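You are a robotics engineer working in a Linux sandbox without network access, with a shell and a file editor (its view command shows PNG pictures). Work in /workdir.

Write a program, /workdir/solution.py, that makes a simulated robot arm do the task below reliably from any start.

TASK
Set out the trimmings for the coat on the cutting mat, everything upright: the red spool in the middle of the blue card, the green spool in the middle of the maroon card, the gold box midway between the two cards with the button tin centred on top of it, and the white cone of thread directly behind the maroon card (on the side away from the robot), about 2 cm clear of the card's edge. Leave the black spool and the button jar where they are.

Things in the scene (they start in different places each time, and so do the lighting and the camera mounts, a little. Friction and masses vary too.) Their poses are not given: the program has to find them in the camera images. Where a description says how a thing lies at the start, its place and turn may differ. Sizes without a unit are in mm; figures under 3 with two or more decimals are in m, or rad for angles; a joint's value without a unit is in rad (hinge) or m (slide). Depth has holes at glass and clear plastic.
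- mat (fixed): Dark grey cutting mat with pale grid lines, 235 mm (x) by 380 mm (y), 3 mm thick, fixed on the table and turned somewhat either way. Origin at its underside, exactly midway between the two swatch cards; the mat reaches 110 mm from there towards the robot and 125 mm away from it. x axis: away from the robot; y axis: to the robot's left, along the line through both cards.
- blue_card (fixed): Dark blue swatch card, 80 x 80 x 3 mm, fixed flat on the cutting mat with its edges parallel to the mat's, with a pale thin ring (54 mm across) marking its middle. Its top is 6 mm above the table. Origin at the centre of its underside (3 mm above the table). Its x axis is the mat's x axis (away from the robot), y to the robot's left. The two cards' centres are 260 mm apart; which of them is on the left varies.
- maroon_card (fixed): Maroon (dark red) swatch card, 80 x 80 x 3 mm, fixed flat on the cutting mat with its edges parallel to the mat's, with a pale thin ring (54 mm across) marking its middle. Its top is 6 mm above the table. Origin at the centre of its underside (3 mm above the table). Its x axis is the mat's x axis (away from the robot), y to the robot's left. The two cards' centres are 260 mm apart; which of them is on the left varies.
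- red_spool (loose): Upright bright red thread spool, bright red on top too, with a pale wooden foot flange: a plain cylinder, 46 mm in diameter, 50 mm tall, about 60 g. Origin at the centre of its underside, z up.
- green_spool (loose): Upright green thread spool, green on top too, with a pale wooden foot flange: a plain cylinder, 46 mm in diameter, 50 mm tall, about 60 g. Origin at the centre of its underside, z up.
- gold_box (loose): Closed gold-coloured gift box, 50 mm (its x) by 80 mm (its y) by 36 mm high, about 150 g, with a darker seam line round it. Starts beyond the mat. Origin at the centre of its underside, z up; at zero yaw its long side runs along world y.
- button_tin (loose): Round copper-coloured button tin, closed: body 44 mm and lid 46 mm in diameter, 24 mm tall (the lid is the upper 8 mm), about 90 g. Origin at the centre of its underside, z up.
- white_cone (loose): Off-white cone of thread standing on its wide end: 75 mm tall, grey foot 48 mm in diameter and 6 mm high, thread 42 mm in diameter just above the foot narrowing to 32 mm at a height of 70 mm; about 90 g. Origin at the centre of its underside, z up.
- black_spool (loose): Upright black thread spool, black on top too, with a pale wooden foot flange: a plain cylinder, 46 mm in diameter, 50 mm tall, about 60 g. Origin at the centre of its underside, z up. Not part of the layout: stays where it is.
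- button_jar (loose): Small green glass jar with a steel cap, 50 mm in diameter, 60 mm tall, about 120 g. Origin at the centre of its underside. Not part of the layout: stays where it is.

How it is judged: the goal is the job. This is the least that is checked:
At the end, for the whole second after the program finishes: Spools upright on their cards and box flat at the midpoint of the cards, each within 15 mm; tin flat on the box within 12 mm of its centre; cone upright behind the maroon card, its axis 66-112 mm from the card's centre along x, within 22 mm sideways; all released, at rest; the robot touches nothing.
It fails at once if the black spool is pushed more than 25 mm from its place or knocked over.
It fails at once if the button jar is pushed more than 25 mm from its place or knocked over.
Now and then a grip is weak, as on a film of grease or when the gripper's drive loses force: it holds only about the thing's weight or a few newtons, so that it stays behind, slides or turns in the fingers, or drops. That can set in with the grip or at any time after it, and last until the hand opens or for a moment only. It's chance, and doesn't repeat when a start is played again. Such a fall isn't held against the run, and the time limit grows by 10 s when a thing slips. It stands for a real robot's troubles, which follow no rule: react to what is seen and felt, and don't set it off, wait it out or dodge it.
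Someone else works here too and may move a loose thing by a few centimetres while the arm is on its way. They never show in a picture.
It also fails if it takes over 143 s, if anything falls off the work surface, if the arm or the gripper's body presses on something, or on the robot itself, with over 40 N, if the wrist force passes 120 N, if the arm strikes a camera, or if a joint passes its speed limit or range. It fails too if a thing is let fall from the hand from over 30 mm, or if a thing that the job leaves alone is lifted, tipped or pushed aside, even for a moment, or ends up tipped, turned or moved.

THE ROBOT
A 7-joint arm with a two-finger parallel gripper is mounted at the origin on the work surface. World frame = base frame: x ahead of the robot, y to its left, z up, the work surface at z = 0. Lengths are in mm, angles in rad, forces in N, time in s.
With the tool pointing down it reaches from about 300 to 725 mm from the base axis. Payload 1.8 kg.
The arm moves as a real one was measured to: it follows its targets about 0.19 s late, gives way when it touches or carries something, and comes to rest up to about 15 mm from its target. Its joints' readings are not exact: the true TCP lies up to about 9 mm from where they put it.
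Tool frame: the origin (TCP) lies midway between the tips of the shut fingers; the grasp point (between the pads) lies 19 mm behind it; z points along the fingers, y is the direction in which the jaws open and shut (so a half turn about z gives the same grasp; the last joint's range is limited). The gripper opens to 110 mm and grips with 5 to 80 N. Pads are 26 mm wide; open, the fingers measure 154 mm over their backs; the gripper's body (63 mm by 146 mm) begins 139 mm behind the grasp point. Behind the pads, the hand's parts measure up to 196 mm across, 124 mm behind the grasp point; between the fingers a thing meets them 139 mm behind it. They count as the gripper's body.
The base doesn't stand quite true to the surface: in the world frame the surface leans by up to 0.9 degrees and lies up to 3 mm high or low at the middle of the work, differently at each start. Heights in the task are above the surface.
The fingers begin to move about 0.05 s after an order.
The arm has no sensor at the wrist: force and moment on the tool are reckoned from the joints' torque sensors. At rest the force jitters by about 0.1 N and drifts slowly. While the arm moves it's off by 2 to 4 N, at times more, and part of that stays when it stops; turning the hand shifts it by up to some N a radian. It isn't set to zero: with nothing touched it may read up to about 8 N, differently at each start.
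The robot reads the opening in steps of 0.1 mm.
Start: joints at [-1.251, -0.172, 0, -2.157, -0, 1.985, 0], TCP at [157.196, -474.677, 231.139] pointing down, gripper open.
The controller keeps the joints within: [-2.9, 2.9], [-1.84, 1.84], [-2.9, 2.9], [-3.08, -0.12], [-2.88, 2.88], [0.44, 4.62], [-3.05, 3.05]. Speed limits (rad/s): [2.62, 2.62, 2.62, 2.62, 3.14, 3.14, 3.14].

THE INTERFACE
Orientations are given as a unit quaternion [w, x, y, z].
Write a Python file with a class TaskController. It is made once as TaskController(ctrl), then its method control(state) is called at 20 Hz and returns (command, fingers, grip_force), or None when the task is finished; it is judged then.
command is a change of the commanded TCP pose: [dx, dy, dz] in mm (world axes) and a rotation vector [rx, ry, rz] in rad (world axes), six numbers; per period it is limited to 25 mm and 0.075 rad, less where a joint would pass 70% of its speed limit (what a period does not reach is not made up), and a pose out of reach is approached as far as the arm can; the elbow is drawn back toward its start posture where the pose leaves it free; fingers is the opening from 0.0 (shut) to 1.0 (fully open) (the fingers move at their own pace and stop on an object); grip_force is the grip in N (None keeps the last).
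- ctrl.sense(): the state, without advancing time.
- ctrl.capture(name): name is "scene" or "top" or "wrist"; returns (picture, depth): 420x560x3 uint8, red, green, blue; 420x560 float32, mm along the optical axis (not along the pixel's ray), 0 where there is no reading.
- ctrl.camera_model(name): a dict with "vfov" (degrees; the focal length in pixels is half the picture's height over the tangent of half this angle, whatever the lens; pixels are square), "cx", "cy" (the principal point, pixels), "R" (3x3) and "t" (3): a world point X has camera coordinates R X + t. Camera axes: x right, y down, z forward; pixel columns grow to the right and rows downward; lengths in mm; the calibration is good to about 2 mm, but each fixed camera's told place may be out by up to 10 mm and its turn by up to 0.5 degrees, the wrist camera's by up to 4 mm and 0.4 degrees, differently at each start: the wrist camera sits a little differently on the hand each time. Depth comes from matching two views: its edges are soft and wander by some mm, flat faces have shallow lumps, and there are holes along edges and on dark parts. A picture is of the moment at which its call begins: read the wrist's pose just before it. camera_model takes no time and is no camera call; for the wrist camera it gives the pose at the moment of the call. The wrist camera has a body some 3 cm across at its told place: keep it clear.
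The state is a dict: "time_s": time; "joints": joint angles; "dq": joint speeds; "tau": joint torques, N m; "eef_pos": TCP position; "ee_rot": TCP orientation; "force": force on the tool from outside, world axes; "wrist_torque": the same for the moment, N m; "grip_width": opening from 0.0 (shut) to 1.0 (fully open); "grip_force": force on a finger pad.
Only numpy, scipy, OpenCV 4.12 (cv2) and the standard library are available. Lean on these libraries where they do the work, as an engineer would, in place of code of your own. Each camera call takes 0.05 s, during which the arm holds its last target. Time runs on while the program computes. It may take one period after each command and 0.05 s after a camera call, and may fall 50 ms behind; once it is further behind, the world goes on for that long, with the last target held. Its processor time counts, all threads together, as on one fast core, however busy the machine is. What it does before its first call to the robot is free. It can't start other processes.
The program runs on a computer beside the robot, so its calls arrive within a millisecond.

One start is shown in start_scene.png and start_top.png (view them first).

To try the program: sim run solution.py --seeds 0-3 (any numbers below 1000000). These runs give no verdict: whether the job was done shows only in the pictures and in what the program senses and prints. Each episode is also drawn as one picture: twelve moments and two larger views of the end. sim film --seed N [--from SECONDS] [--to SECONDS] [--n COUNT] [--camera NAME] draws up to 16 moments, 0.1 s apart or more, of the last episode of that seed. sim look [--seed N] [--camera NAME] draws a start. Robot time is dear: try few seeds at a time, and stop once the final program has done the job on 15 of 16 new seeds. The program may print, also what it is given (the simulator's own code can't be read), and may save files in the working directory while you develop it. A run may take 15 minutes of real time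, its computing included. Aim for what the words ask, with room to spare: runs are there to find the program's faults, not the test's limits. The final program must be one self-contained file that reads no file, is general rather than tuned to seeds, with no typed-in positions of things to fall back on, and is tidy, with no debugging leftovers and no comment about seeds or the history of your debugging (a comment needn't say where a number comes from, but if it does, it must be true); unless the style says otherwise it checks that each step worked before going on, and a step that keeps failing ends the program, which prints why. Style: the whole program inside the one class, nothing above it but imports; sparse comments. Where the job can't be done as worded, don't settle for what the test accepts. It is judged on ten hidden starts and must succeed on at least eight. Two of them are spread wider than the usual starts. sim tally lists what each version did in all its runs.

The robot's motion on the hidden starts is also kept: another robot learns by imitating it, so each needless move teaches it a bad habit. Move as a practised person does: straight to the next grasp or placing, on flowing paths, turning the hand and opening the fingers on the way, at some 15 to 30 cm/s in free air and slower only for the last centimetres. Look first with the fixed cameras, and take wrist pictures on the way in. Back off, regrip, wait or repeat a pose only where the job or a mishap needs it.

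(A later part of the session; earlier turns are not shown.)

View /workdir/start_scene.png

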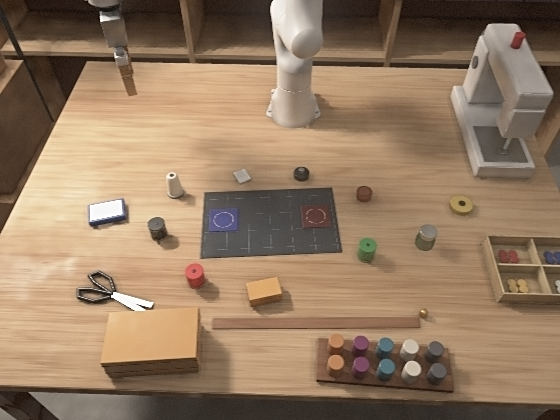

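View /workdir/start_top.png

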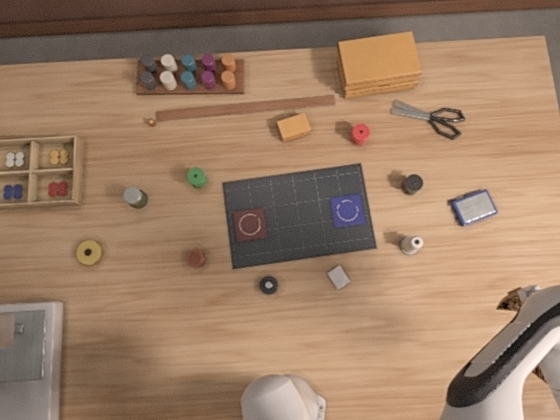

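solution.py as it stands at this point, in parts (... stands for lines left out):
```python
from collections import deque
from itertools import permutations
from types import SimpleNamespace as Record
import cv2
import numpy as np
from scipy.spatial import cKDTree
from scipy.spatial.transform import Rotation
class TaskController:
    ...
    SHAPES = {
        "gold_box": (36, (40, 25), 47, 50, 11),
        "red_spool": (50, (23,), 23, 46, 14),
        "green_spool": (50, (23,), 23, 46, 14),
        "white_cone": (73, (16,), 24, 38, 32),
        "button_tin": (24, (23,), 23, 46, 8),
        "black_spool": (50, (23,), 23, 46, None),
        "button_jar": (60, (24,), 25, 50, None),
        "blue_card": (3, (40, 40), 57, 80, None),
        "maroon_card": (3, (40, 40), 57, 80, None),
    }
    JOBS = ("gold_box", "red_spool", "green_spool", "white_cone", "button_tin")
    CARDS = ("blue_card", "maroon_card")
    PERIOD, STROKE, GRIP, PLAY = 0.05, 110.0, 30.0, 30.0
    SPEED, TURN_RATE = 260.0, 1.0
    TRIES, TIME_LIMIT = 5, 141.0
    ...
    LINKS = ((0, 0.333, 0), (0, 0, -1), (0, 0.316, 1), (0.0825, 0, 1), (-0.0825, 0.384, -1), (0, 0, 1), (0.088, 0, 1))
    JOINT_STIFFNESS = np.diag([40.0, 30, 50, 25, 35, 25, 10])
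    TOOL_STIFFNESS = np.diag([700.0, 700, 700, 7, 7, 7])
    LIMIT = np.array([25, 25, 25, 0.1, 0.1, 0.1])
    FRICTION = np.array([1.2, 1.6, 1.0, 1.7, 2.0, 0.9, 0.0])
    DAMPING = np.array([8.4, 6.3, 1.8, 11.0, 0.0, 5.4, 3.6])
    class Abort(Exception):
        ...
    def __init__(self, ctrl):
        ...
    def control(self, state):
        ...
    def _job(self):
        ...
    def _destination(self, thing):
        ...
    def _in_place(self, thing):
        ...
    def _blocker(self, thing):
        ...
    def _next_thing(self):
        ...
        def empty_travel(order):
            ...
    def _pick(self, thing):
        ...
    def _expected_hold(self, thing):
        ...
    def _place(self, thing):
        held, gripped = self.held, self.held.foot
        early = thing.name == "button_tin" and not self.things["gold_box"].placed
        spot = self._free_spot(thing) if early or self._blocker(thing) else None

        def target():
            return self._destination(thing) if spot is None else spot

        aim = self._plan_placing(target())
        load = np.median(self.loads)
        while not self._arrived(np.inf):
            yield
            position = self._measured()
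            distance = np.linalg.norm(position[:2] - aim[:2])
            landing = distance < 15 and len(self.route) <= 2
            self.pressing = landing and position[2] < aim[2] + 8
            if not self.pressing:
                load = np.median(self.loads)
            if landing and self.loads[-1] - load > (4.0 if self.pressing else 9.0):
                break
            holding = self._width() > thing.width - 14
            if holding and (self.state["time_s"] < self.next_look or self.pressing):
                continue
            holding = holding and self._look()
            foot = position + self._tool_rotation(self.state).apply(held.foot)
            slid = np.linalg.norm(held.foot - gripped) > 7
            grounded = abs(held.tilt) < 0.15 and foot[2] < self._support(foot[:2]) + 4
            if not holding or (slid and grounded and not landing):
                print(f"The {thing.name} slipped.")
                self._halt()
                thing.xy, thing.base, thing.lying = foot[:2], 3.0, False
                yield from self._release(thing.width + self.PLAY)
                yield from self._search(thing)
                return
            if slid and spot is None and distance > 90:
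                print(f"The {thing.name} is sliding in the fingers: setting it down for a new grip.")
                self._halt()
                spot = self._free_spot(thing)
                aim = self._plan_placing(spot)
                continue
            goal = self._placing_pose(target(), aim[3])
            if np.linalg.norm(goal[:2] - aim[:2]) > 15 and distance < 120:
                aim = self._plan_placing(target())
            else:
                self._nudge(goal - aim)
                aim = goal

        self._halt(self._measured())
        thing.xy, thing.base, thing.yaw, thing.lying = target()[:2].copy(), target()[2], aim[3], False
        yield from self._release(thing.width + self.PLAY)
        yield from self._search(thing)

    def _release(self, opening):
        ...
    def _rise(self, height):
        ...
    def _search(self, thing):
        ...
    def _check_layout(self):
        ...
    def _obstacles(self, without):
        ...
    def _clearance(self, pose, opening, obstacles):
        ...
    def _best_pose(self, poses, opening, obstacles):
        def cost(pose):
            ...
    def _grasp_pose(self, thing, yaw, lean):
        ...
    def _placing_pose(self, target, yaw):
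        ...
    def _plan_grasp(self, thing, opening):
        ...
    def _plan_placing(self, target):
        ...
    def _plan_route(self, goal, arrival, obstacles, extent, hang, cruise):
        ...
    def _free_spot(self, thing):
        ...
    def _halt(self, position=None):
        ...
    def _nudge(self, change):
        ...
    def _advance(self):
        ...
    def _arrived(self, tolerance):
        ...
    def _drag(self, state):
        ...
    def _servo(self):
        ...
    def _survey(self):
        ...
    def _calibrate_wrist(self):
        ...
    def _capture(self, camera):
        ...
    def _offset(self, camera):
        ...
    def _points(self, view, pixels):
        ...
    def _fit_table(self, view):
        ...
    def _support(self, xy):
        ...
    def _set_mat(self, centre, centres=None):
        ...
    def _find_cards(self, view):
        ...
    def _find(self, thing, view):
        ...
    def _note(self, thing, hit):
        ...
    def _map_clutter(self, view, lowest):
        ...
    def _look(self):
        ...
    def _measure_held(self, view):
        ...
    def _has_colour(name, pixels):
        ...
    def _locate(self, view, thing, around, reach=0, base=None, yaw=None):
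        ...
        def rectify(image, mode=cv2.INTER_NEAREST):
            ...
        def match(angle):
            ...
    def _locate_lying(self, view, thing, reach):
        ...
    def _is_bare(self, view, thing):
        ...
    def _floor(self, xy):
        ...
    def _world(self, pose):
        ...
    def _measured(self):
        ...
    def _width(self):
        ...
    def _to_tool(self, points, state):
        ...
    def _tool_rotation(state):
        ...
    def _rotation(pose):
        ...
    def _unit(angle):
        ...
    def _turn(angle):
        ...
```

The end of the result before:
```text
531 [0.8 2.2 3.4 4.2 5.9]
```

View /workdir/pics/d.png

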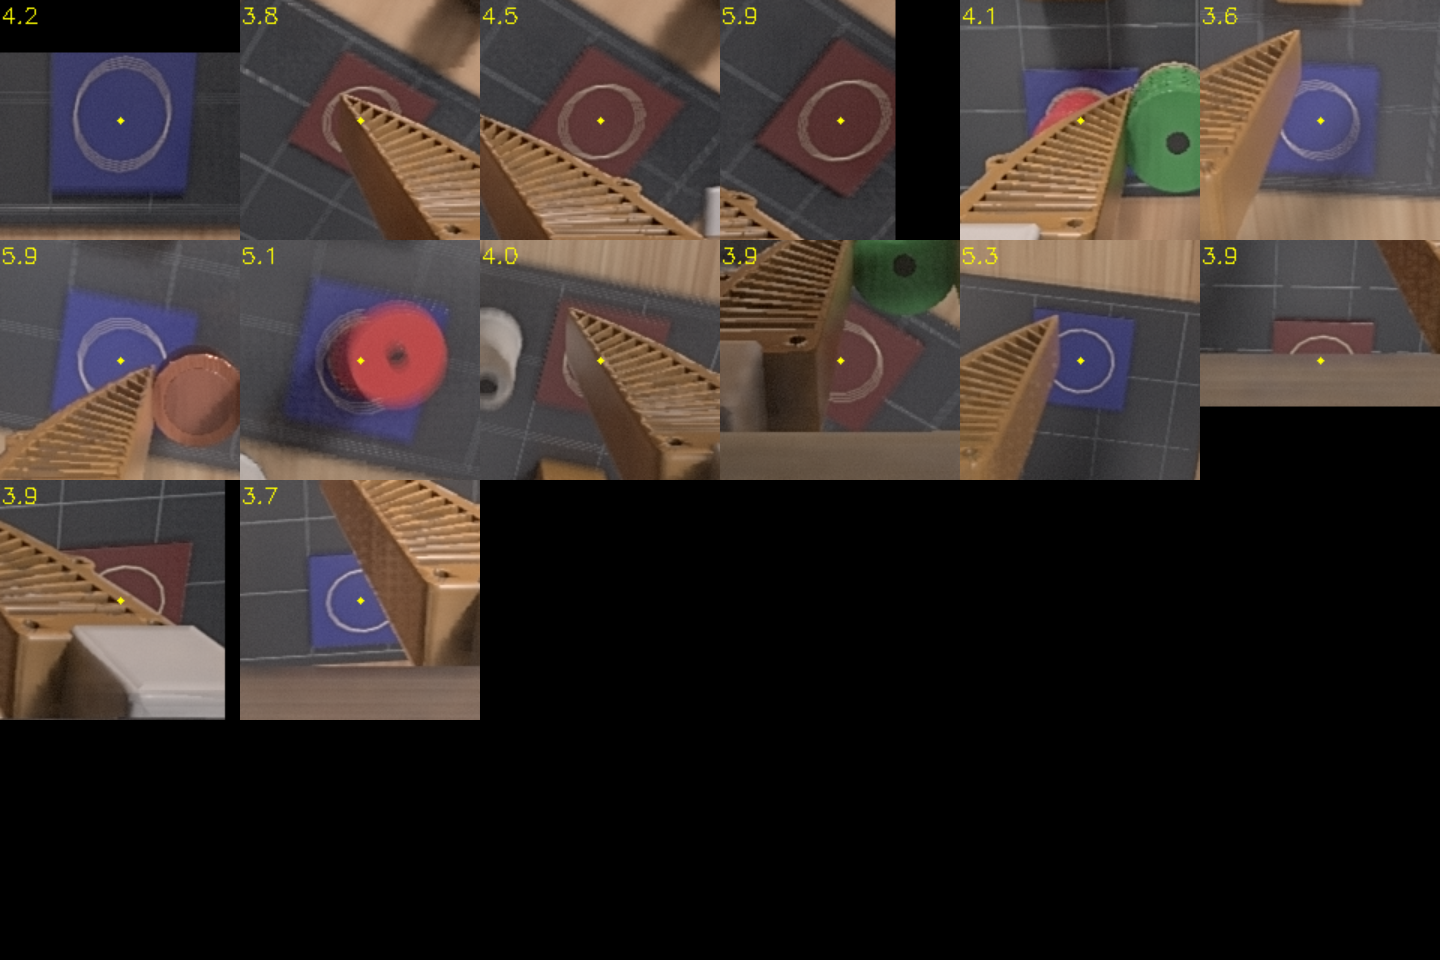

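```bash
cd /workdir; python3 - <<'E'
s=open('solution.py').read()
def between(a,b,new):
    global s
    i=s.index(a); j=s.index(b,i); s=s[:i]+new+s[j:]
between("            holding = self._width() > thing.width - 14","            goal = self._placing_pose(target(), aim[3])",'''            holding = self._width() > thing.width - 14
            failing = self.state["grip_force"] < 0.4 * self.GRIP and not insecure
            if holding and (self.pressing or (self.state["time_s"] < self.next_look and not failing)):
                continue
            holding = holding and self._look()
            insecure = insecure or failing or np.linalg.norm(held.foot - gripped) > 7
            foot = position + self._tool_rotation(self.state).apply(held.foot)
            grounded = abs(held.tilt) < 0.15 and foot[2] < self._support(foot[:2]) + 4
            if not holding or (insecure and grounded and not landing):
                print(f"The {thing.name} slipped.")
                self._halt()
                thing.xy, thing.base, thing.yaw, thing.lying = foot[:2], 3.0, self.ref[3], False
                yield from self._release(thing.width + self.PLAY)
                yield from self._search(thing)
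                return
            if insecure and spot is None and np.linalg.norm(self.lead[:2] - aim[:2]) > 80:
                print(f"The grip on the {thing.name} is giving way: setting it down for a new one.")
                spot = self._free_spot(thing)
                aim = self._plan_placing(spot)
                continue
''')
s=s.replace("held, gripped = self.held, self.held.foot","held, gripped, insecure = self.held, self.held.foot, False")
open('solution.py','w').write(s)
E
sed -n 1,470p solution.py
```

```bash
cd /workdir; sed -n '470,$p' solution.py
```

```text
from collections import deque
from itertools import permutations
from types import SimpleNamespace as Record

import cv2
import numpy as np
from scipy.spatial import cKDTree
from scipy.spatial.transform import Rotation


class TaskController:
    """Poses are [x, y, height above the table, yaw, pitch]; the job is a generator, one step a period."""

    # height, half sizes of the top face, footprint radius, gripped width, fingertip height
    SHAPES = {
        "gold_box": (36, (40, 25), 47, 50, 11),
        "red_spool": (50, (23,), 23, 46, 14),
        "green_spool": (50, (23,), 23, 46, 14),
        "white_cone": (73, (16,), 24, 38, 32),
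        "button_tin": (24, (23,), 23, 46, 8),
        "black_spool": (50, (23,), 23, 46, None),
        "button_jar": (60, (24,), 25, 50, None),
        "blue_card": (3, (40, 40), 57, 80, None),
        "maroon_card": (3, (40, 40), 57, 80, None),
    }
    JOBS = ("gold_box", "red_spool", "green_spool", "white_cone", "button_tin")
    CARDS = ("blue_card", "maroon_card")
    PERIOD, STROKE, GRIP, PLAY = 0.05, 110.0, 30.0, 30.0
    SPEED, TURN_RATE = 260.0, 1.0
    TRIES, TIME_LIMIT = 5, 141.0
    # Links as (a, d, quarter turns of twist); stiffness, friction and damping of the joints' servos.
    LINKS = ((0, 0.333, 0), (0, 0, -1), (0, 0.316, 1), (0.0825, 0, 1), (-0.0825, 0.384, -1), (0, 0, 1), (0.088, 0, 1))
    JOINT_STIFFNESS = np.diag([40.0, 30, 50, 25, 35, 25, 10])
    TOOL_STIFFNESS = np.diag([700.0, 700, 700, 7, 7, 7])
    LIMIT = np.array([25, 25, 25, 0.1, 0.1, 0.1])
    FRICTION = np.array([1.2, 1.6, 1.0, 1.7, 2.0, 0.9, 0.0])
    DAMPING = np.array([8.4, 6.3, 1.8, 11.0, 0.0, 5.4, 3.6])

    class Abort(Exception):
        pass

    def __init__(self, ctrl):
        cv2.setNumThreads(1)
        self.ctrl = ctrl
        self.state = ctrl.sense()
        self.things = {
            name: Record(name=name, height=h, half=half, radius=r, width=w, tips=tips,
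                         xy=None, yaw=0.0, base=0.0, seen=-1.0, lying=False, votes=0, placed=False)
            for name, (h, half, r, w, tips) in self.SHAPES.items()}
        self.mat, self.mat_yaw, self.mat_seen = None, 0.0, False
        self.mat_in, self.planes, self.rays = {}, {}, {}
        self.plane = np.zeros(3)
        self.mount = np.zeros(3)
        self.clutter = np.zeros((0, 3))
        self.held = self.wrist_view = None
        self.opening = self.STROKE
        self.next_look = 0.0

        self.cmd_pos = np.array(self.state["eef_pos"], float)
        self.cmd_rot = self._tool_rotation(self.state)
        ahead = self.cmd_rot.apply([1, 0, 0])
        self.ref = np.r_[self.cmd_pos, np.arctan2(ahead[1], ahead[0]), 0.0]
        self.weights = np.hanning(11)[1:-1] / np.hanning(11).sum()
        self.sent = deque([(-1.0, self.ref)], maxlen=12)
        self.loads = deque([self.state["force"][2]], maxlen=10)
        self.bias = np.zeros(6)
        self.pressing = False
        self.clock = self.route_clear = 0.0
        self._halt()
        self.job = self._job()

    def control(self, state):
        self.state = state
        self.loads.append(state["force"][2])
        try:
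            if state["time_s"] > self.TIME_LIMIT:
                raise self.Abort("out of time")
            next(self.job)
        except StopIteration:
            return None
        except self.Abort as reason:
            print("Stopped:", reason)
            return None
        return self._servo(), self.opening / self.STROKE, self.GRIP

    # ---- the job

    def _job(self):
        self._survey()
        tries = dict.fromkeys(self.JOBS, 0)
        while True:
            thing = self._next_thing()
            if thing is None:
                yield from self._rise(150)
                yield from self._check_layout()
                if self._next_thing() is None:
                    print("Done: everything is in its place.")
                    return
                continue
            tries[thing.name] += 1
            if tries[thing.name] > self.TRIES:
                yield from self._rise(150)
                raise self.Abort(f"could not get the {thing.name} to its place")
            if (yield from self._pick(thing)):
                yield from self._place(thing)

    def _destination(self, thing):
        """Where the thing belongs: x, y and the height of what it stands on."""
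        if thing.name == "gold_box":
            return np.r_[self.mat, 3.0]
        if thing.name == "button_tin":
            box = self.things["gold_box"]
            return np.r_[box.xy, box.base + box.height]
        card = self.things["blue_card" if thing.name == "red_spool" else "maroon_card"]
        if thing.name == "white_cone":
            return np.r_[card.xy + (40 + 20 + thing.radius) * self._unit(self.mat_yaw), 3.0]
        return np.r_[card.xy, 6.0]

    def _in_place(self, thing):
        """A thing once accepted gets a wider margin, since it is seen from further off afterwards."""
        target = self._destination(thing)
        limit = 7.5 if not thing.placed else 10.0 if thing.name == "button_tin" else 12.0
        return not thing.lying and abs(thing.base - target[2]) < 5 and np.linalg.norm(thing.xy - target[:2]) < limit

    def _blocker(self, thing):
        """The thing that has to go before this one can be brought to its place."""
        target, tin = self._destination(thing), self.things["button_tin"]
        if thing.name == "gold_box" and tin.base > 20:
            return tin
        for other in (self.things[name] for name in self.JOBS):
            if other is thing or (thing is tin and other.name == "gold_box"):
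                continue
            if np.linalg.norm(other.xy - target[:2]) < thing.radius + other.radius + 8 + 20 * other.lying:
                return other
        return None

    def _next_thing(self):
        for name in self.JOBS:
            self.things[name].placed = self._in_place(self.things[name])
        todo = [self.things[name] for name in self.JOBS if not self.things[name].placed]
        if not todo:
            return None

        def empty_travel(order):
            starts = [self.ref[:2]] + [self._destination(t)[:2] for t in order]
            return sum(np.linalg.norm(t.xy - start) for t, start in zip(order, starts))

        thing = todo[0] if todo[0].name == "gold_box" else min(permutations(todo), key=empty_travel)[0]
        return self._blocker(thing) or thing

    def _pick(self, thing):
        opening, started = thing.width + self.PLAY, self.state["time_s"]
        aim = planned = self._plan_grasp(thing, opening)
        room = self._clearance(aim, opening, self._obstacles(thing))
        load, plans, in_the_way = self.loads[-1], 1, self._in_place(thing)
        while not self._arrived(3.0):
            yield
            now, position = self.state["time_s"], self._measured()
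            above = position[2] - thing.base - (2 * thing.radius if thing.lying else thing.height)
            distance = np.linalg.norm(position[:2] - aim[:2])
            if position[2] > self.route_clear or distance < 40:
                self.opening = opening
            if above > 15:
                load = np.median(self.loads)
            elif distance < 40 and self.loads[-1] - load > 12:
                print(f"The fingers met something at the {thing.name}.")
                yield from self._rise(110)
                yield from self._search(thing)
                return False
            if now < self.next_look or (distance < 10 and above < -12):
                continue
            self._look()
            if thing.seen > started and self._in_place(thing) and not in_the_way:
                self._halt()
                return False
            if distance < 15 and above < 30 and thing.seen < now - 1.3:
                print(f"The {thing.name} is not where it was.")
                self._halt()
                yield from self._search(thing)
                return False
            goal = self._grasp_pose(thing, aim[3], abs(aim[4]) or 0.8)
            moved = np.linalg.norm(goal[:2] - (planned if distance < 120 else aim)[:2]) > 14
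            crowded = self._clearance(goal, opening, self._obstacles(thing)) < min(room - 8, 10)
            if moved or crowded or np.linalg.norm(goal[3:] - aim[3:]) > 0.25:
                plans += 1
                if plans > 8:
                    print(f"The {thing.name} keeps moving.")
                    self._halt()
                    return False
                if distance < 120 and self.lead[2] < position[2] - above + 20:
                    self._halt()
                aim = planned = self._plan_grasp(thing, opening)
                room = self._clearance(aim, opening, self._obstacles(thing))
            else:
                self._nudge(goal - aim)
                aim = goal
                planned = planned if distance < 120 else goal

        self.opening = 0.0
        for _ in range(24):
            width = self._width()
            yield
            if abs(width - self._width()) < 1.5 and width < opening - 8:
                break
        self.held = self._expected_hold(thing)
        if abs(self._width() - thing.width) < 10 and self._look():
            return True
        print(f"Missed the {thing.name}.")
        yield from self._release(opening)
        yield from self._search(thing)
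        return False

    def _expected_hold(self, thing):
        axis, foot = np.array([0.0, 0.0, 1.0]), np.r_[thing.xy, thing.base]
        if thing.lying:
            axis = np.r_[self._unit(thing.yaw), (thing.half[0] - thing.radius) / thing.height]
            foot += np.r_[-axis[:2] * thing.height / 2, thing.radius]
        x, _, z = self._tool_rotation(self.state).apply(axis, inverse=True)
        foot = self._to_tool(foot + [0, 0, self._floor(foot)], self.state)
        return Record(thing=thing, tilt=np.arctan2(x, -z), foot=foot * [1, 0, 1], slantwise=thing.lying)

    def _place(self, thing):
        held, gripped, insecure = self.held, self.held.foot, False
        early = thing.name == "button_tin" and not self.things["gold_box"].placed
        spot = self._free_spot(thing) if early or self._blocker(thing) else None

        def target():
            return self._destination(thing) if spot is None else spot

        aim = self._plan_placing(target())
        load = np.median(self.loads)
        while not self._arrived(np.inf):
            yield
            position = self._measured()
            distance = np.linalg.norm(position[:2] - aim[:2])
            landing = distance < 15 and len(self.route) <= 2
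            self.pressing = landing and position[2] < aim[2] + 8
            if not self.pressing:
                load = np.median(self.loads)
            if landing and self.loads[-1] - load > (4.0 if self.pressing else 9.0):
                break
            holding = self._width() > thing.width - 14
            failing = self.state["grip_force"] < 0.4 * self.GRIP and not insecure
            if holding and (self.pressing or (self.state["time_s"] < self.next_look and not failing)):
                continue
            holding = holding and self._look()
            insecure = insecure or failing or np.linalg.norm(held.foot - gripped) > 7
            foot = position + self._tool_rotation(self.state).apply(held.foot)
            grounded = abs(held.tilt) < 0.15 and foot[2] < self._support(foot[:2]) + 4
            if not holding or (insecure and grounded and not landing):
                print(f"The {thing.name} slipped.")
                self._halt()
                thing.xy, thing.base, thing.yaw, thing.lying = foot[:2], 3.0, self.ref[3], False
                yield from self._release(thing.width + self.PLAY)
                yield from self._search(thing)
                return
            if insecure and spot is None and np.linalg.norm(self.lead[:2] - aim[:2]) > 80:
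                print(f"The grip on the {thing.name} is giving way: setting it down for a new one.")
                spot = self._free_spot(thing)
                aim = self._plan_placing(spot)
                continue
            goal = self._placing_pose(target(), aim[3])
            if np.linalg.norm(goal[:2] - aim[:2]) > 15 and distance < 120:
                aim = self._plan_placing(target())
            else:
                self._nudge(goal - aim)
                aim = goal

        self._halt(self._measured())
        thing.xy, thing.base, thing.yaw, thing.lying = target()[:2].copy(), target()[2], aim[3], False
        yield from self._release(thing.width + self.PLAY)
        yield from self._search(thing)

    def _release(self, opening):
        self.opening, self.held = opening, None
        for _ in range(20):
            yield
            if self._width() > opening - 12:
                break
        self.pressing = False

    def _rise(self, height):
        self._halt()
        pose = self.lead.copy()
        pose[2] = max(pose[2], height)
        self.route = [(pose, 200.0, 1.0), (pose * [1, 1, 1, 1, 0], 200.0, 1.0)]
        while not self._arrived(np.inf):
            yield
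            if self.state["time_s"] >= self.next_look:
                self._look()

    def _search(self, thing):
        """See where a thing is: from where the hand is, from higher up, then with the fixed cameras."""
        since = self.state["time_s"]
        self._look()
        if thing.seen < since:
            yield from self._rise(120)
        for _ in range(4):
            if thing.seen >= since:
                return
            views = [self._capture("top"), self._capture("scene")]
            if any(self._find(thing, view) for view in views):
                return
            self._look()
            for view in [self.wrist_view] + views:
                hit = self._locate_lying(view, thing, 400)
                if hit:
                    print(f"The {thing.name} lies on its side.")
                    self._note(thing, hit)
                    return
            yield from self._rise(self.lead[2] + 50)
        raise self.Abort(f"the {thing.name} cannot be found, or lies in a way that cannot be put right")

    def _check_layout(self):
        views = [self._capture("scene"), self._capture("top")]
        for thing in (self.things[name] for name in self.JOBS):
            hits = [hit for hit in (self._locate(view, thing, thing.xy, 70) for view in views) if hit]
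            if hits and min(np.linalg.norm(hit.xy - thing.xy) for hit in hits) > 13:
                self._note(thing, hits[-1])
            elif not hits and any(self._is_bare(view, thing) for view in views):
                thing.base = 3.0
                yield from self._search(thing)

    # ---- planning

    def _obstacles(self, without):
        """Points on the tops of everything that stands on the table."""
        points = [self.clutter]
        angles = np.linspace(0, 2 * np.pi, 20, endpoint=False)
        ring = np.c_[np.cos(angles), np.sin(angles)]
        for thing in self.things.values():
            if thing is without or thing.xy is None or thing.name in self.CARDS:
                continue
            outline = ring * (thing.radius + 20 * thing.lying)
            if len(thing.half) == 2:
                outline = ring / abs(ring).max(1, keepdims=True) * thing.half @ self._turn(thing.yaw).T
            outline = np.vstack([outline, outline / 2]) + thing.xy
            points.append(np.c_[outline, np.full(len(outline), thing.base + max(thing.height, 46 * thing.lying) + 2)])
        return np.vstack(points)

    def _clearance(self, pose, opening, obstacles):
        """Room left round the tapered fingers, the hand behind them and the wrist."""
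        near = obstacles[np.linalg.norm(obstacles[:, :2] - pose[:2], axis=1) < 220 + 400 * abs(pose[4])]
        x, y, z = self._rotation(pose).apply(near - pose[:3], inverse=True).T
        back = opening / 2 + 8 + 0.37 * np.maximum(-z, 0)
        fingers = [abs(x) - 14, abs(y) - back, 3 * z]
        body = [abs(x - 30) - 65, abs(y) - 98, z + 135]
        wrist = [np.hypot(x, y) - 150, z + 270]
        return min(np.linalg.norm(np.maximum(part, 0), axis=0).min(initial=99) for part in (fingers, body, wrist))

    def _best_pose(self, poses, opening, obstacles):
        def cost(pose):
            twist = abs(pose[3] - np.arctan2(pose[1], pose[0]))
            tight = max(0, 26 - self._clearance(pose, opening, obstacles))
            total = abs(pose[3] - self.lead[3]) + 0.15 * tight + 0.4 * max(0, twist - 1.2) + 100 * (twist > 2.5)
            if abs(pose[4]) > 0.3:
                wrist = np.linalg.norm(pose[:2] + 350 * np.sin(pose[4]) * self._unit(pose[3]))
                total += 0.04 * max(0, 400 - wrist, wrist - 680) + 5 * max(0, twist - 2) + 3 * abs(abs(pose[4]) - 0.8)
            return total

        return min(poses, key=cost)

    def _grasp_pose(self, thing, yaw, lean):
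        """A lying thing is taken slantwise from its top end, so that tipping the hand over stands it up."""
        halves = np.round((yaw - thing.yaw) / np.pi)
        if thing.lying or len(thing.half) == 2:
            yaw = thing.yaw + np.pi * halves
        if thing.lying:
            xy = thing.xy - 6 * np.sin(lean) * self._unit(thing.yaw)
            return np.r_[xy, thing.base + 17.0, yaw, lean * (-1) ** halves]
        return np.r_[thing.xy, thing.base + thing.tips, yaw, 0.0]

    def _placing_pose(self, target, yaw):
        held = self.held
        if len(held.thing.half) == 2:
            square = self.mat_yaw + np.pi / 2
            yaw = square + np.pi * np.round((yaw - square) / np.pi)
        pose = np.r_[target, yaw, -held.tilt]
        pose[:3] -= self._rotation(pose).apply(held.foot)
        return pose

    def _plan_grasp(self, thing, opening):
        yaws = self.lead[3] + np.radians(np.arange(-180, 180, 90 if thing.lying or len(thing.half) == 2 else 12))
        poses = [self._grasp_pose(thing, yaw, lean) for yaw in yaws for lean in (0.8, 0.6, 0.4)[:1 + 2 * thing.lying]]
        goal = self._best_pose(poses, opening, self._obstacles(thing))
        top = thing.base + (2 * thing.radius if thing.lying else thing.height)
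        self._plan_route(goal, top + 32, self._obstacles(None), (14, max(opening, self.opening) / 2 + 16), 0.0, 80)
        if self.route or self.lead[2] > goal[2] + 16:
            self.route.append((goal + [0, 0, 16, 0, 0], 140.0, 1.0))
        self.route.append((goal, 70.0, 1.0))
        return goal

    def _plan_placing(self, target):
        thing = self.held.thing
        obstacles = self._obstacles(thing)
        yaws = self.lead[3] + np.radians(np.arange(-180, 180, 12))
        goal = self._best_pose([self._placing_pose(target, yaw) for yaw in yaws], thing.width + self.PLAY, obstacles)
        hang = goal[2] - target[2]
        extent = (thing.half[0] if len(thing.half) == 2 else thing.radius, thing.width / 2 + 14)
        if abs(goal[4] - self.lead[4]) > 0.3:
            hang, extent = 45.0, (50, extent[1])
        self._plan_route(goal, target[2] + hang + 24, obstacles, extent, hang, hang + 34)
        if self.route or self.lead[2] > goal[2] + 9:
            self.route.append((goal + [0, 0, 9, 0, 0], 70.0, 1.0))
        self.route.append((goal - [0, 0, 11, 0, 0], 30.0, 1.0))
        return goal

    def _plan_route(self, goal, arrival, obstacles, extent, hang, cruise):
        """An arc to a point above the goal, over or round whatever is in the way."""
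        start = self.lead
        chord = goal[:2] - start[:2]
        length = np.linalg.norm(chord)
        self.route, self.route_clear = [], 0.0
        if length < 9 and np.linalg.norm(goal[3:] - start[3:]) < 0.2:
            return
        s = np.linspace(0, 1, int(length / 16) + 3)
        side = np.array([-chord[1], chord[0]]) / max(length, 1.0)
        angles = start[3:] + np.minimum(s / 0.9, 1)[:, None] * (goal[3:] - start[3:])
        cos, sin = np.cos(angles[:, :1]), np.sin(angles[:, :1])
        obstacles = obstacles[np.linalg.norm(obstacles[:, :2] - start[:2] - chord / 2, axis=1) < length / 2 + 110]
        margin = 8 + 12 * np.minimum(np.minimum(s, 1 - s) * length / 50, 1)[:, None]
        best = None
        for bulge in (0, 30, -30, 60, -60, 90, -90, 120, -120):
            if abs(bulge) > 0.3 * length:
                break
            xy = start[:2] + np.outer(s, chord) + np.outer(4 * s * (1 - s) * bulge, side)
            dx, dy = obstacles[:, 0] - xy[:, :1], obstacles[:, 1] - xy[:, 1:]
            gap = np.hypot(np.maximum(abs(dx * cos + dy * sin) - extent[0], 0),
                           np.maximum(abs(dy * cos - dx * sin) - extent[1], 0))
            need = np.where(gap < margin, obstacles[:, 2] + hang + 22, 0).max(1, initial=0)
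            need[0] = max(need[0], start[2], hang + 24)
            need[-1] = max(need[-1], arrival)
            inner = np.minimum(s, 1 - s) * length > 60
            need[inner] = np.maximum(need[inner], cruise)
            height = np.max([np.interp(s, [0, s[i], 1], need[[0, i, -1]]) for i in range(1, len(s) - 1)], axis=0)
            height = np.minimum(np.maximum.accumulate(height), np.maximum.accumulate(height[::-1])[::-1])
            reach = np.linalg.norm(xy, axis=1)
            cost = (np.linalg.norm(np.diff(xy, axis=0), axis=1).sum() + 2.5 * height.max()
                    + 3 * max(0, min(330, reach[0], reach[-1]) - reach.min())
                    + 5 * max(0, reach.max() - max(690, reach[0], reach[-1])))
            if best is None or cost < best[0]:
                best = cost, np.c_[xy, height, angles]
        path = best[1]
        self.route_clear = path[0, 2] - 15
        self.route = [(path[0], 180.0, 0.0)]
        self.route += [(pose, min(self.SPEED, 130 + 2.5 * (1 - u) * length), u) for pose, u in zip(path[1:], s[1:])]

    def _free_spot(self, thing):
        """The nearest level place with room to stand the held thing."""
        others = [self.things[name] for name in self.JOBS if name != thing.name]
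        obstacles = self._obstacles(thing)[:, :2]
        wanted = np.array([self._destination(other)[:2] for other in others])
        below = self.lead[:2] + self._rotation(self.lead).apply(self.held.foot)[:2]
        grid = np.mgrid[-240:241:12, -240:241:12].reshape(2, -1).T
        for xy in below + grid[np.argsort(np.linalg.norm(grid, axis=1))]:
            levels = self._support(xy + thing.radius * np.array([[1, 0], [0, 1], [-1, 0], [0, -1]]))
            if (np.ptp(levels) == 0 and 320 < np.linalg.norm(xy) < 720
                    and np.linalg.norm(obstacles - xy, axis=1).min() > thing.radius + 20
                    and np.linalg.norm(wanted - xy, axis=1).min() > thing.radius + 58):
                return np.r_[xy, levels[0]]
        raise self.Abort(f"there is no room to set the {thing.name} down")

    # ---- motion: a lead point runs along the route, and its smoothed trail is what the arm follows

    def _halt(self, position=None):
        self.lead = self.ref - [0, 0, self._floor(self.ref), 0, 0]
        if position is not None:
            self.lead[:3] = position
            self.ref = self._world(self.lead)
        self.route = []
```

```text
        self.route = []
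        self.trail = deque([self.ref] * len(self.weights), maxlen=len(self.weights))
        self.recent = deque([self.ref] * 3, maxlen=3)
        self.rested = 0.0

    def _nudge(self, change):
        """Bend what is left of the route so that it ends at a corrected goal."""
        done = min(self.route[0][2] if self.route else 1.0, 0.95)
        self.route = [(pose + change * max(u - done, 0) / (1 - done), speed, u) for pose, speed, u in self.route]
        if not self.route:
            self.lead = self.lead + change

    def _advance(self):
        time = self.PERIOD
        while self.route and time > 0:
            pose, speed, _ = self.route[0]
            step = pose - self.lead
            needed = max(np.linalg.norm(step[:3]) / speed, np.hypot(step[3], 1.7 * step[4]) / self.TURN_RATE, 1e-6)
            self.lead = self.lead + step * min(1.0, time / needed)
            if needed <= time:
                self.route.pop(0)
            time -= needed
        self.rested = 0.0 if self.route else self.rested + self.PERIOD
        self.trail.append(self._world(self.lead))
        self.ref = self.weights @ np.array(self.trail)
        self.recent.append(self.ref)

    def _arrived(self, tolerance):
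        if self.route or self.rested < 0.4:
            return False
        error = np.linalg.norm(self.state["eef_pos"] - self._world(self.lead)[:3])
        return error < tolerance or self.rested > 0.9 or (self.rested > 0.6 and error < 2 * tolerance)

    def _drag(self, state):
        """How far the target must lead for the arm to overcome its friction, damping and inertia."""
        old, middle, new = self.recent
        rate = (new - old) / (2 * self.PERIOD)
        frame, origin, columns = np.eye(3), np.zeros(3), []
        for (a, d, twist), angle in zip(self.LINKS, state["joints"]):
            origin = origin + a * frame[:, 0]
            frame = frame @ Rotation.from_euler("XZ", [twist * np.pi / 2, angle]).as_matrix()
            origin = origin + d * frame[:, 2]
            columns.append(np.r_[np.cross(frame[:, 2], state["eef_pos"] / 1000 - origin), frame[:, 2]])
        jacobian = np.transpose(columns)
        velocity = np.r_[rate[:3] / 1000, rate[4] * self._unit(middle[3] + np.pi / 2), rate[3]]
        free = np.array([1, 1, 0.4, 1, 1, 1, 1])
        speeds = free * (np.linalg.pinv(jacobian * free, 0.02) @ velocity)
        torques = self.FRICTION * np.tanh(speeds / 0.015) + self.DAMPING * speeds
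        stiffness = self.JOINT_STIFFNESS + jacobian.T @ self.TOOL_STIFFNESS @ jacobian
        inertia = 0.009 * (old - 2 * middle + new)[:3] / self.PERIOD ** 2
        return 1000 * jacobian[:3] @ np.linalg.solve(stiffness, torques) + np.clip(inertia, -12, 12)

    def _servo(self):
        state = self.ctrl.sense()
        now = state["time_s"]
        for _ in range(int(np.clip(round((now - self.clock) / self.PERIOD), 1, 2))):
            self._advance()
        self.clock = now

        # What error remains is taken against where the arm was told to be one lag ago.
        times, poses = np.array([t for t, _ in self.sent]), np.array([p for _, p in self.sent])
        expected = np.array([np.interp(now - 0.19, times, column) for column in poses.T])
        error = np.r_[expected[:3] - state["eef_pos"],
                      (self._rotation(expected) * self._tool_rotation(state).inv()).as_rotvec()]
        if self.pressing:
            error[2] = 0.0
        error = np.clip(error, -self.LIMIT / 3, self.LIMIT / 3)
        gain = 2.5 / (1 + np.linalg.norm(self.recent[2][:3] - self.recent[1][:3]) / 5)
        self.bias = np.clip(self.bias + gain * self.PERIOD * error, -self.LIMIT, self.LIMIT)
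        correction = self.bias + 0.5 * error + np.r_[self._drag(state), 0, 0, 0]
        self.sent.append((now, self.ref))

        # A target given just before a picture is held for two periods, so it is set a little ahead.
        target = self.ref + (self.ref - self.recent[1]) * 0.5 * (now + 1.2 * self.PERIOD >= self.next_look)
        move = target[:3] + correction[:3] - self.cmd_pos
        turn = (Rotation.from_rotvec(correction[3:]) * self._rotation(target) * self.cmd_rot.inv()).as_rotvec()
        move *= min(1.0, 24.0 / max(np.linalg.norm(move), 1e-9))
        turn *= min(1.0, 0.072 / max(np.linalg.norm(turn), 1e-9))
        self.cmd_pos = self.cmd_pos + move
        self.cmd_rot = Rotation.from_rotvec(turn) * self.cmd_rot
        return np.r_[move, turn]

    # ---- perception

    def _survey(self):
        self._calibrate_wrist()
        views = [self._capture("top"), self._capture("scene")]
        cards = [self.things[name] for name in self.CARDS]
        for view in views:
            centres = self._find_cards(view)
            if centres is not None:
                self.mat_in[view.camera] = centres.mean(0)
                if self.mat is None:
                    self.mat = centres.mean(0)
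                    for card, xy in zip(cards, centres):
                        card.xy = xy
                    self._set_mat(self.mat, centres)
            view.offset = self._offset(view.camera)
        if self.mat is None:
            raise self.Abort("the two cards cannot be found")
        for thing in self.things.values():
            if thing.name not in self.CARDS and not any(self._find(thing, view) for view in views) and thing.tips:
                raise self.Abort(f"the {thing.name} cannot be found")
        self.clutter = np.vstack([self._map_clutter(views[0], 5.5), self._map_clutter(views[1], 110)])

    def _calibrate_wrist(self):
        """The open fingers show how far the wrist camera sits from its told place."""
        view = self._capture("wrist")
        points = self._to_tool(self._points(view, np.s_[::2, ::2]), view.state)
        points = points[cv2.erode(np.uint8((view.depth > 0) & (view.height > 100)), np.ones((5, 5)))[::2, ::2] > 0]
        points = points[(points[:, 2] > -90) & (points[:, 2] < -20)]
        inner = points[abs(points[:, 0]) < 7, 1]
        mount = np.array([np.percentile(points[:, 0], 90) - 13.5,
                          (np.median(inner[inner > 0]) + np.median(inner[inner < 0])) / 2, 0.0])
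        self.mount = np.clip(np.nan_to_num(mount), -5, 5)

    def _capture(self, camera):
        state, model = self.ctrl.sense(), self.ctrl.camera_model(camera)
        picture, depth = self.ctrl.capture(camera)
        rotation = np.asarray(model["R"])
        view = Record(camera=camera, state=state, picture=picture, depth=depth, rotation=rotation,
                      origin=-rotation.T @ model["t"], offset=self._offset(camera),
                      centre=np.array([model["cx"], model["cy"]]),
                      focal=depth.shape[0] / 2 / np.tan(np.radians(model["vfov"]) / 2))
        if camera not in self.rays:
            rows, columns = np.indices(depth.shape)
            self.rays[camera] = np.float32(np.dstack([(np.dstack([columns, rows]) - view.centre) / view.focal,
                                                      np.ones(depth.shape)]))
        if camera == "wrist":
            view.origin = view.origin - self._tool_rotation(state).apply(self.mount)
            view.plane = self.plane = self._fit_table(view)
        else:
            if camera not in self.planes:
                self.planes[camera] = self._fit_table(view)
            view.plane = self.planes[camera]
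        normal = np.r_[-view.plane[:2], 1.0]
        view.height = depth * (self.rays[camera] @ np.float32(rotation @ normal))
        view.height += normal @ view.origin - view.plane[2]
        return view

    def _offset(self, camera):
        """What to add to a fixed camera's positions, so that the mat lies where the arm finds it."""
        return self.mat - self.mat_in[camera] if camera in self.mat_in else np.zeros(2)

    def _points(self, view, pixels):
        return (self.rays[view.camera][pixels] * view.depth[pixels][..., None]) @ view.rotation + view.origin

    def _fit_table(self, view):
        points = self._points(view, np.s_[::8, ::8]).reshape(-1, 3)
        points = points[(abs(points[:, 2]) < 35) & (np.linalg.norm(points[:, :2], axis=1) < 850)]
        if len(points) < 300:
            return self.plane
        terms = np.c_[points[:, :2], np.ones(len(points))]
        z = points[:, 2] - self._support(points[:, :2] + view.offset)
        plane = np.array([0, 0, np.median(z)])
        for band in (10, 5, 3, 2.5):
            flat = abs(z - terms @ plane) < band
            plane = np.linalg.lstsq(terms[flat], z[flat], rcond=None)[0]
        return plane

    def _support(self, xy):
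        """Height of the table, mat or card at these places."""
        if self.mat is None:
            return np.zeros(np.shape(xy)[:-1])
        x, y = ((xy - self.mat) @ self._turn(self.mat_yaw)).T
        return 3.0 * ((x > -110) & (x < 125) & (abs(y) < 190)) + 3.0 * ((abs(x) < 40) & (abs(abs(y) - 130) < 40))

    def _set_mat(self, centre, centres=None):
        if centres is not None:
            across = (centres[0] - centres[1]) * np.sign(centres[0][1] - centres[1][1])
            self.mat_yaw = np.arctan2(-across[0], across[1])
        shift = centre - self.mat
        left = 130 * self._unit(self.mat_yaw + np.pi / 2)
        for thing in self.things.values():
            if thing.name in self.CARDS:
                thing.xy = centre + left * np.sign((thing.xy - self.mat) @ left)
                thing.yaw, thing.base = self.mat_yaw, 3.0
            elif thing.xy is not None:
                thing.xy = thing.xy + shift
        self.clutter[:, :2] += shift
        self.mat = centre

    def _find_cards(self, view):
        cards = [self.things[name] for name in self.CARDS]
        hits = [self._locate(view, card, None) for card in cards]
        if not all(hits):
            return None
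        across = hits[0].xy - hits[1].xy
        if abs(np.linalg.norm(across) - 260) > 25:
            return None
        yaw = np.arctan2(-across[0], across[1])
        hits = [self._locate(view, card, hit.xy, 15, yaw=yaw) or hit for card, hit in zip(cards, hits)]
        return np.array([hit.xy for hit in hits])

    def _find(self, thing, view):
        """Search the whole workspace for a standing thing."""
        box = self.things["gold_box"]
        for base in (0.0, 4.5, 39.0):
            hit = self._locate(view, thing, None, base=base)
            if hit and (base < 20 or (box.xy is not None and np.linalg.norm(hit.xy - box.xy) < box.radius)):
                self._note(thing, self._locate(view, thing, hit.xy, 10, base=base, yaw=hit.yaw) or hit)
                return True
        return False

    def _note(self, thing, hit):
        thing.xy, thing.yaw, thing.lying, thing.votes = hit.xy, hit.yaw, hit.lying, hit.votes
        thing.base = hit.base if hit.base > 20 else float(self._support(hit.xy))

    def _map_clutter(self, view, lowest):
        """Points on whatever else stands on the table, the robot left out."""
        xy = self._points(view, np.s_[:])[..., :2] + view.offset
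        arm = self.state["eef_pos"][:2]
        along = np.clip(xy @ arm / (arm @ arm), 0, 1)
        robot = (view.height > 40) & (np.linalg.norm(xy - along[..., None] * arm, axis=2) < 150)
        raised = (view.height - self._support(xy.reshape(-1, 2)).reshape(robot.shape)) * (view.depth > 0)
        keep = (cv2.medianBlur(np.float32(raised), 5) > lowest) & (view.depth > 0)
        keep &= cv2.dilate(np.uint8(robot), np.ones((13, 13))) == 0
        points = np.c_[xy[keep], view.height[keep]]
        points = points[(np.linalg.norm(points[:, :2], axis=1) < 900) & (points[:, 0] > 0)]
        eye = view.origin + np.r_[view.offset, 0]
        for thing in self.things.values():
            if thing.xy is not None and thing.name not in self.CARDS:
                # Soft edges smear a thing along the camera's rays.
                at_top = eye + (points - eye) * (eye[2] - thing.height) / (eye[2] - points[:, 2:])
                gaps = [np.linalg.norm(p[:, :2] - thing.xy, axis=1) for p in (points, at_top)]
                points = points[np.minimum(*gaps) > thing.radius + 9]
        points = points[np.argsort(-points[:, 2])]
        return points[np.unique(np.round(points[:, :2] / 10) @ [1000, 1], return_index=True)[1]]

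    def _look(self):
        """Update the scene from a wrist picture. False if what should be in the hand is not."""
        view = self.wrist_view = self._capture("wrist")
        now, hand = view.state["time_s"], view.state["eef_pos"][:2]
        self.next_look = now + 0.29
        cards, loose = [], []
        for thing in self.things.values():
            if thing.xy is None or (self.held and thing is self.held.thing):
                continue
            distance = np.linalg.norm(thing.xy - hand)
            if thing.name in self.CARDS:
                hit = distance < 240 and self._locate(view, thing, thing.xy, 16 if self.mat_seen else 35)
                cards += [(hit.xy, hit.xy - thing.xy, 1 / (distance + 60) ** 2)] if hit else []
            elif distance < 200:
                hit = self._locate(view, thing, thing.xy, 66)
                if not hit and thing.lying and distance < 120:
                    hit = self._locate_lying(view, thing, 110)
                loose += [(thing, hit)] if hit else []

        # The arm's error changes from place to place, so the whole map follows what is seen nearby.
        steps = [hit.xy - thing.xy for thing, hit in loose if thing.seen > now - 0.7 and not thing.lying]
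        steps = [step for step in steps if np.linalg.norm(step) < 7]
        if cards:
            centres, steps, weights = map(np.array, zip(*cards))
            self._set_mat(self.mat + np.average(steps, axis=0, weights=weights), centres if len(cards) == 2 else None)
            self.mat_seen = True
        elif steps:
            self._set_mat(self.mat + np.median(steps, axis=0))
        for thing, hit in loose:
            self._note(thing, hit)
            thing.seen = now
        return self.held is None or self.held.slantwise or self._measure_held(view)

    def _measure_held(self, view):
        """Fit the held thing's top face in the strip between the fingers."""
        held = self.held
        strip = np.s_[140:, 255:340:2]
        points = self._to_tool(self._points(view, strip)[view.depth[strip] > 0], view.state)
        x, y, z = points.T
        points = points[(abs(y) < 6) & (abs(x) < 65) & (z > -110) & (z < 3 + 20 * abs(held.tilt))][:, ::2]
        if len(points) < 40:
            return False
        tilts = held.tilt + np.radians(np.arange(-40, 41, 2))
        levels = points @ np.array([np.sin(tilts), -np.cos(tilts)])
        counts = [np.convolve(np.bincount(np.int32(column + 200), minlength=400), [1, 2, 1], "same") for column in levels.T]
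        index, level = np.unravel_index(np.argmax(counts), np.shape(counts))
        face = points[abs(levels[:, index] + 199.5 - level) < 2.5]
        tilt = tilts[index]
        tilt += -np.polyfit(face @ [np.cos(tilt), np.sin(tilt)], face @ [np.sin(tilt), -np.cos(tilt)], 1)[0]
        tilt = tilt if abs(tilt) > 0.06 else 0.0
        up, along = np.array([np.sin(tilt), -np.cos(tilt)]), np.array([np.cos(tilt), np.sin(tilt)])
        ends = np.percentile(face @ along, [1, 99])
        if ends[1] - ends[0] < held.thing.half[0]:
            return False
        foot = ends.mean() * along + (np.median(face @ up) - held.thing.height) * up
        held.foot, held.tilt = np.array([foot[0], 0.0, foot[1]]), tilt
        return True

    @staticmethod
    def _has_colour(name, pixels):
        r, g, b = np.moveaxis(pixels / (pixels.sum(-1, keepdims=True) + 1.0), -1, 0)
        if name == "red_spool":
            return (r - g > 0.12) & (g - b < 0.4 * (r - g))
        if name == "green_spool":
            return g - np.maximum(r, b) > 0.03
        if name == "blue_card":
            return b - np.maximum(r, g) > 0.04
        if name == "maroon_card":
            return (r - g > 0.075) & (g - b < 0.3 * (r - g))
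        if name == "button_tin":
            return (r - g > 0.05) & (r - g > 0.9 * (g - b))
        if name == "gold_box":
            return (r - b > 0.08) & (g - b > 0.4 * (r - g))
        return abs(r - g) < 0.1 if name != "black_spool" else (r - g < 0.1) & (g - r < 0.02)

    def _locate(self, view, thing, around, reach=0, base=None, yaw=None):
        """Match a thing's top face, in the plane of that face; hidden pixels count neither way."""
        is_card = thing.name in self.CARDS
        base = 3.0 if is_card else thing.base if base is None else base
        yaw = thing.yaw if yaw is None else yaw
        top, rim = base + thing.height, 8
        size = np.linalg.norm(thing.half) + rim
        if around is None:
            cell, corner, counts = 3.0, np.array([130.0, -630.0]), (235, 420)
        else:
            cell, corner = 1.5, around - reach - size
            counts = (int(2 * (reach + size) / cell) + 1,) * 2
        axes = np.array([[cell, 0, corner[0] - view.offset[0]], [0, cell, corner[1] - view.offset[1]]])
        axes = np.vstack([axes, view.plane[:2] @ axes + [0, 0, view.plane[2] + top]])
        axes[:, 2] -= view.origin
        lens = np.array([[view.focal, 0, view.centre[0]], [0, view.focal, view.centre[1]], [0, 0, 1]])

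        def rectify(image, mode=cv2.INTER_NEAREST):
            return cv2.warpPerspective(image, lens @ view.rotation @ axes, counts, flags=mode | cv2.WARP_INVERSE_MAP)

        rise, valid = rectify(view.height) - top, rectify(view.depth) > 0
        hidden = cv2.dilate(np.uint8(valid & (rise > 7)), np.ones((3, 3))) > 0
        known = np.float32(valid & ~hidden)
        pixels = np.float32(rectify(view.picture, cv2.INTER_LINEAR))
        face = (rise > (-9 if is_card else -5 if view.camera == "wrist" else -6)) & self._has_colour(thing.name, pixels) & (known > 0)
        if face.sum() * cell ** 2 < 250:
            return None
        half = np.array(thing.half, float)
        if is_card:
            # Colour bleeds over an edge, which lies at half the card's strength.
            strength = pixels[..., 2 if thing.name == "blue_card" else 0] - pixels[..., 1]
            face &= strength > 0.5 * np.median(strength[face])
        else:
            # Soft depth edges take about a pixel off a raised face.
            half -= 0.9 * (view.origin[2] - top) / view.focal
        evidence = known * np.where(face, 1, -1).astype(np.float32)
        border = int(size / cell)
        grid = np.dstack(np.mgrid[-border:border + 1, -border:border + 1][::-1]) * cell

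        def match(angle):
            if len(half) == 1:
                outside = np.linalg.norm(grid, axis=2) - half[0]
            else:
                outside = (abs(grid @ self._turn(angle)) - half).max(2)
            template = np.float32(np.clip(-2 * outside / cell, -1, 1) * (outside < rim))
            scores = cv2.matchTemplate(evidence, template, cv2.TM_CCORR)
            if around is None:
                rows, columns = np.indices(scores.shape) + border
                scores[np.hypot(corner[0] + columns * cell, corner[1] + rows * cell) > 790] = -1e4
            # Empty table earns the rim's share anywhere; the face itself has to be there.
            scores += cv2.matchTemplate(np.maximum(evidence, 0), np.maximum(template, 0), cv2.TM_CCORR)
            return scores.max(), angle, scores, template

        best = match(yaw)
        if thing.name == "gold_box":
            for step in (1.05, 0.35, 0.12) if around is None else (0.3, 0.15, 0.07, 0.035):
                best = max([best, match(best[1] - step), match(best[1] + step)], key=lambda m: m[0])
        _, yaw, scores, template = best
        row, column = np.unravel_index(scores.argmax(), scores.shape)
        if not (2 <= row < scores.shape[0] - 2 and 2 <= column < scores.shape[1] - 2):
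            return None
        window = np.s_[row:row + len(template), column:column + len(template)]
        parts = [template > 0.9, template < -0.9]
        shown = [known[window][part].mean() for part in parts]
        agree = [(evidence[window] * template)[part].sum() / max(known[window][part].sum(), 1) for part in parts]
        lines = scores[row, column - 2:column + 3], scores[row - 2:row + 3, column]
        sharp = min(line[2] - max(line[0], line[4]) for line in lines) * cell
        if min(shown) < (0.22 if is_card else 0.3) or min(agree) < (0.65 if view.camera == "wrist" else 0.35) or sharp < 12:
            return None
        fine = [0.5 * (line[1] - line[3]) / (line[1] - 2 * line[2] + line[3] - 1e-6) for line in lines]
        return Record(xy=corner + (np.array([column, row]) + border + fine) * cell, yaw=yaw, base=base, lying=False, votes=0)

    def _locate_lying(self, view, thing, reach):
        """A round thing on its side: its axis is the direction in which its back does not curve."""
        if len(thing.half) == 2:
            return None
        hand = cv2.dilate(np.uint8((view.height > 62) & (view.depth > 0)), np.ones((5, 5))) > 0
        mask = (view.depth > 0) & (view.height > 26) & ~hand
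        points = np.zeros(mask.shape + (2,))
        points[mask] = self._points(view, mask)[:, :2] + view.offset
        mask[mask] = np.linalg.norm(points[mask] - thing.xy, axis=1) < reach
        mask[mask] = cKDTree(self._obstacles(thing)[:, :2]).query(points[mask], distance_upper_bound=9)[0] > 9
        count, labels, stats, _ = cv2.connectedComponentsWithStats(np.uint8(mask))
        for label in 1 + np.argsort(-stats[1:, cv2.CC_STAT_AREA])[:6]:
            blob = labels == label
            xy, z, pixels = points[blob], view.height[blob], np.float32(view.picture[blob])
            coloured = self._has_colour(thing.name, pixels)
            if len(z) < 60 or coloured.mean() < 0.5:
                continue
            middle = xy[z > np.percentile(z, 50)].mean(0)
            x, y = (xy - middle).T
            terms = np.c_[x * x, 2 * x * y, y * y, x, y, np.ones(len(x))]
            good = np.hypot(x, y) < max(14, 0.36 * thing.height)
            for _ in range(3):
                fit = np.linalg.lstsq(terms[good], z[good], rcond=None)[0]
                good = abs(terms @ fit - z) < 2.5
            bends, directions = np.linalg.eigh([fit[:2], fit[1:3]])
            across, axis = directions.T
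            if not -0.07 < bends[0] < -0.012 or abs(bends[1]) > 0.5 * abs(bends[0]):
                continue
            middle = middle - across * (fit[3:5] @ across) / (2 * bends[0])
            along, aside = (xy - middle) @ axis, (xy - middle) @ across
            back = (abs(aside) < 9) & (z > fit[5] + along * (fit[3:5] @ axis) - 7)
            if back.sum() < 20:
                continue
            ends = np.percentile(along[back], [1, 99])
            if abs(ends[1] - ends[0] - thing.height) > 14:
                continue
            if thing.name.endswith("spool"):
                tint = (pixels[:, 0] - pixels[:, 1]) / (pixels.sum(1) + 1)
                pale = abs(tint - np.median(tint[coloured]))
                rims = [(abs(aside) < 14) & (abs(along - end) < 5) for end in ends]
                vote = 10 * (np.median(pale[rims[0]]) - np.median(pale[rims[1]]))
            else:
                vote = 10 * (fit[3:5] @ axis) * (-1 if thing.name == "white_cone" else 1)
            # Which end is the top is decided by all the pictures taken since it fell.
            votes = vote * axis + (thing.votes if thing.lying else 0)
            top = axis if votes @ axis > 0 else -axis
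            return Record(xy=middle + axis * ends.mean(), yaw=np.arctan2(top[1], top[0]),
                          base=0.0, lying=True, votes=votes)
        return None

    def _is_bare(self, view, thing):
        """Whether the camera sees clean through the place where the thing's top should be."""
        xy = thing.xy - view.offset
        point = view.rotation @ (np.r_[xy, view.plane @ np.r_[xy, 1] + thing.base + thing.height] - view.origin)
        column, row = np.int32(view.focal * point[:2] / point[2] + view.centre)
        patch = np.s_[row - 3:row + 4, column - 3:column + 4]
        heights = view.height[patch][view.depth[patch] > 0]
        return len(heights) > 30 and heights.max() < thing.base + thing.height - 15

    # ---- frames

    def _floor(self, xy):
        return self.plane @ [xy[0], xy[1], 1.0]

    def _world(self, pose):
        return pose + [0, 0, self._floor(pose), 0, 0]

    def _measured(self):
        position = self.state["eef_pos"]
        return position - np.array([0, 0, self._floor(position)])

    def _width(self):
        return self.state["grip_width"] * self.STROKE

    def _to_tool(self, points, state):
        return (points - state["eef_pos"]) @ self._tool_rotation(state).as_matrix()

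    @staticmethod
    def _tool_rotation(state):
        return Rotation.from_quat(np.roll(state["ee_rot"], -1))

    @staticmethod
    def _rotation(pose):
        return Rotation.from_euler("ZYX", [pose[3], pose[4], np.pi])

    @staticmethod
    def _unit(angle):
        return np.array([np.cos(angle), np.sin(angle)])

    @staticmethod
    def _turn(angle):
        return np.array([[np.cos(angle), -np.sin(angle)], [np.sin(angle), np.cos(angle)]])
```

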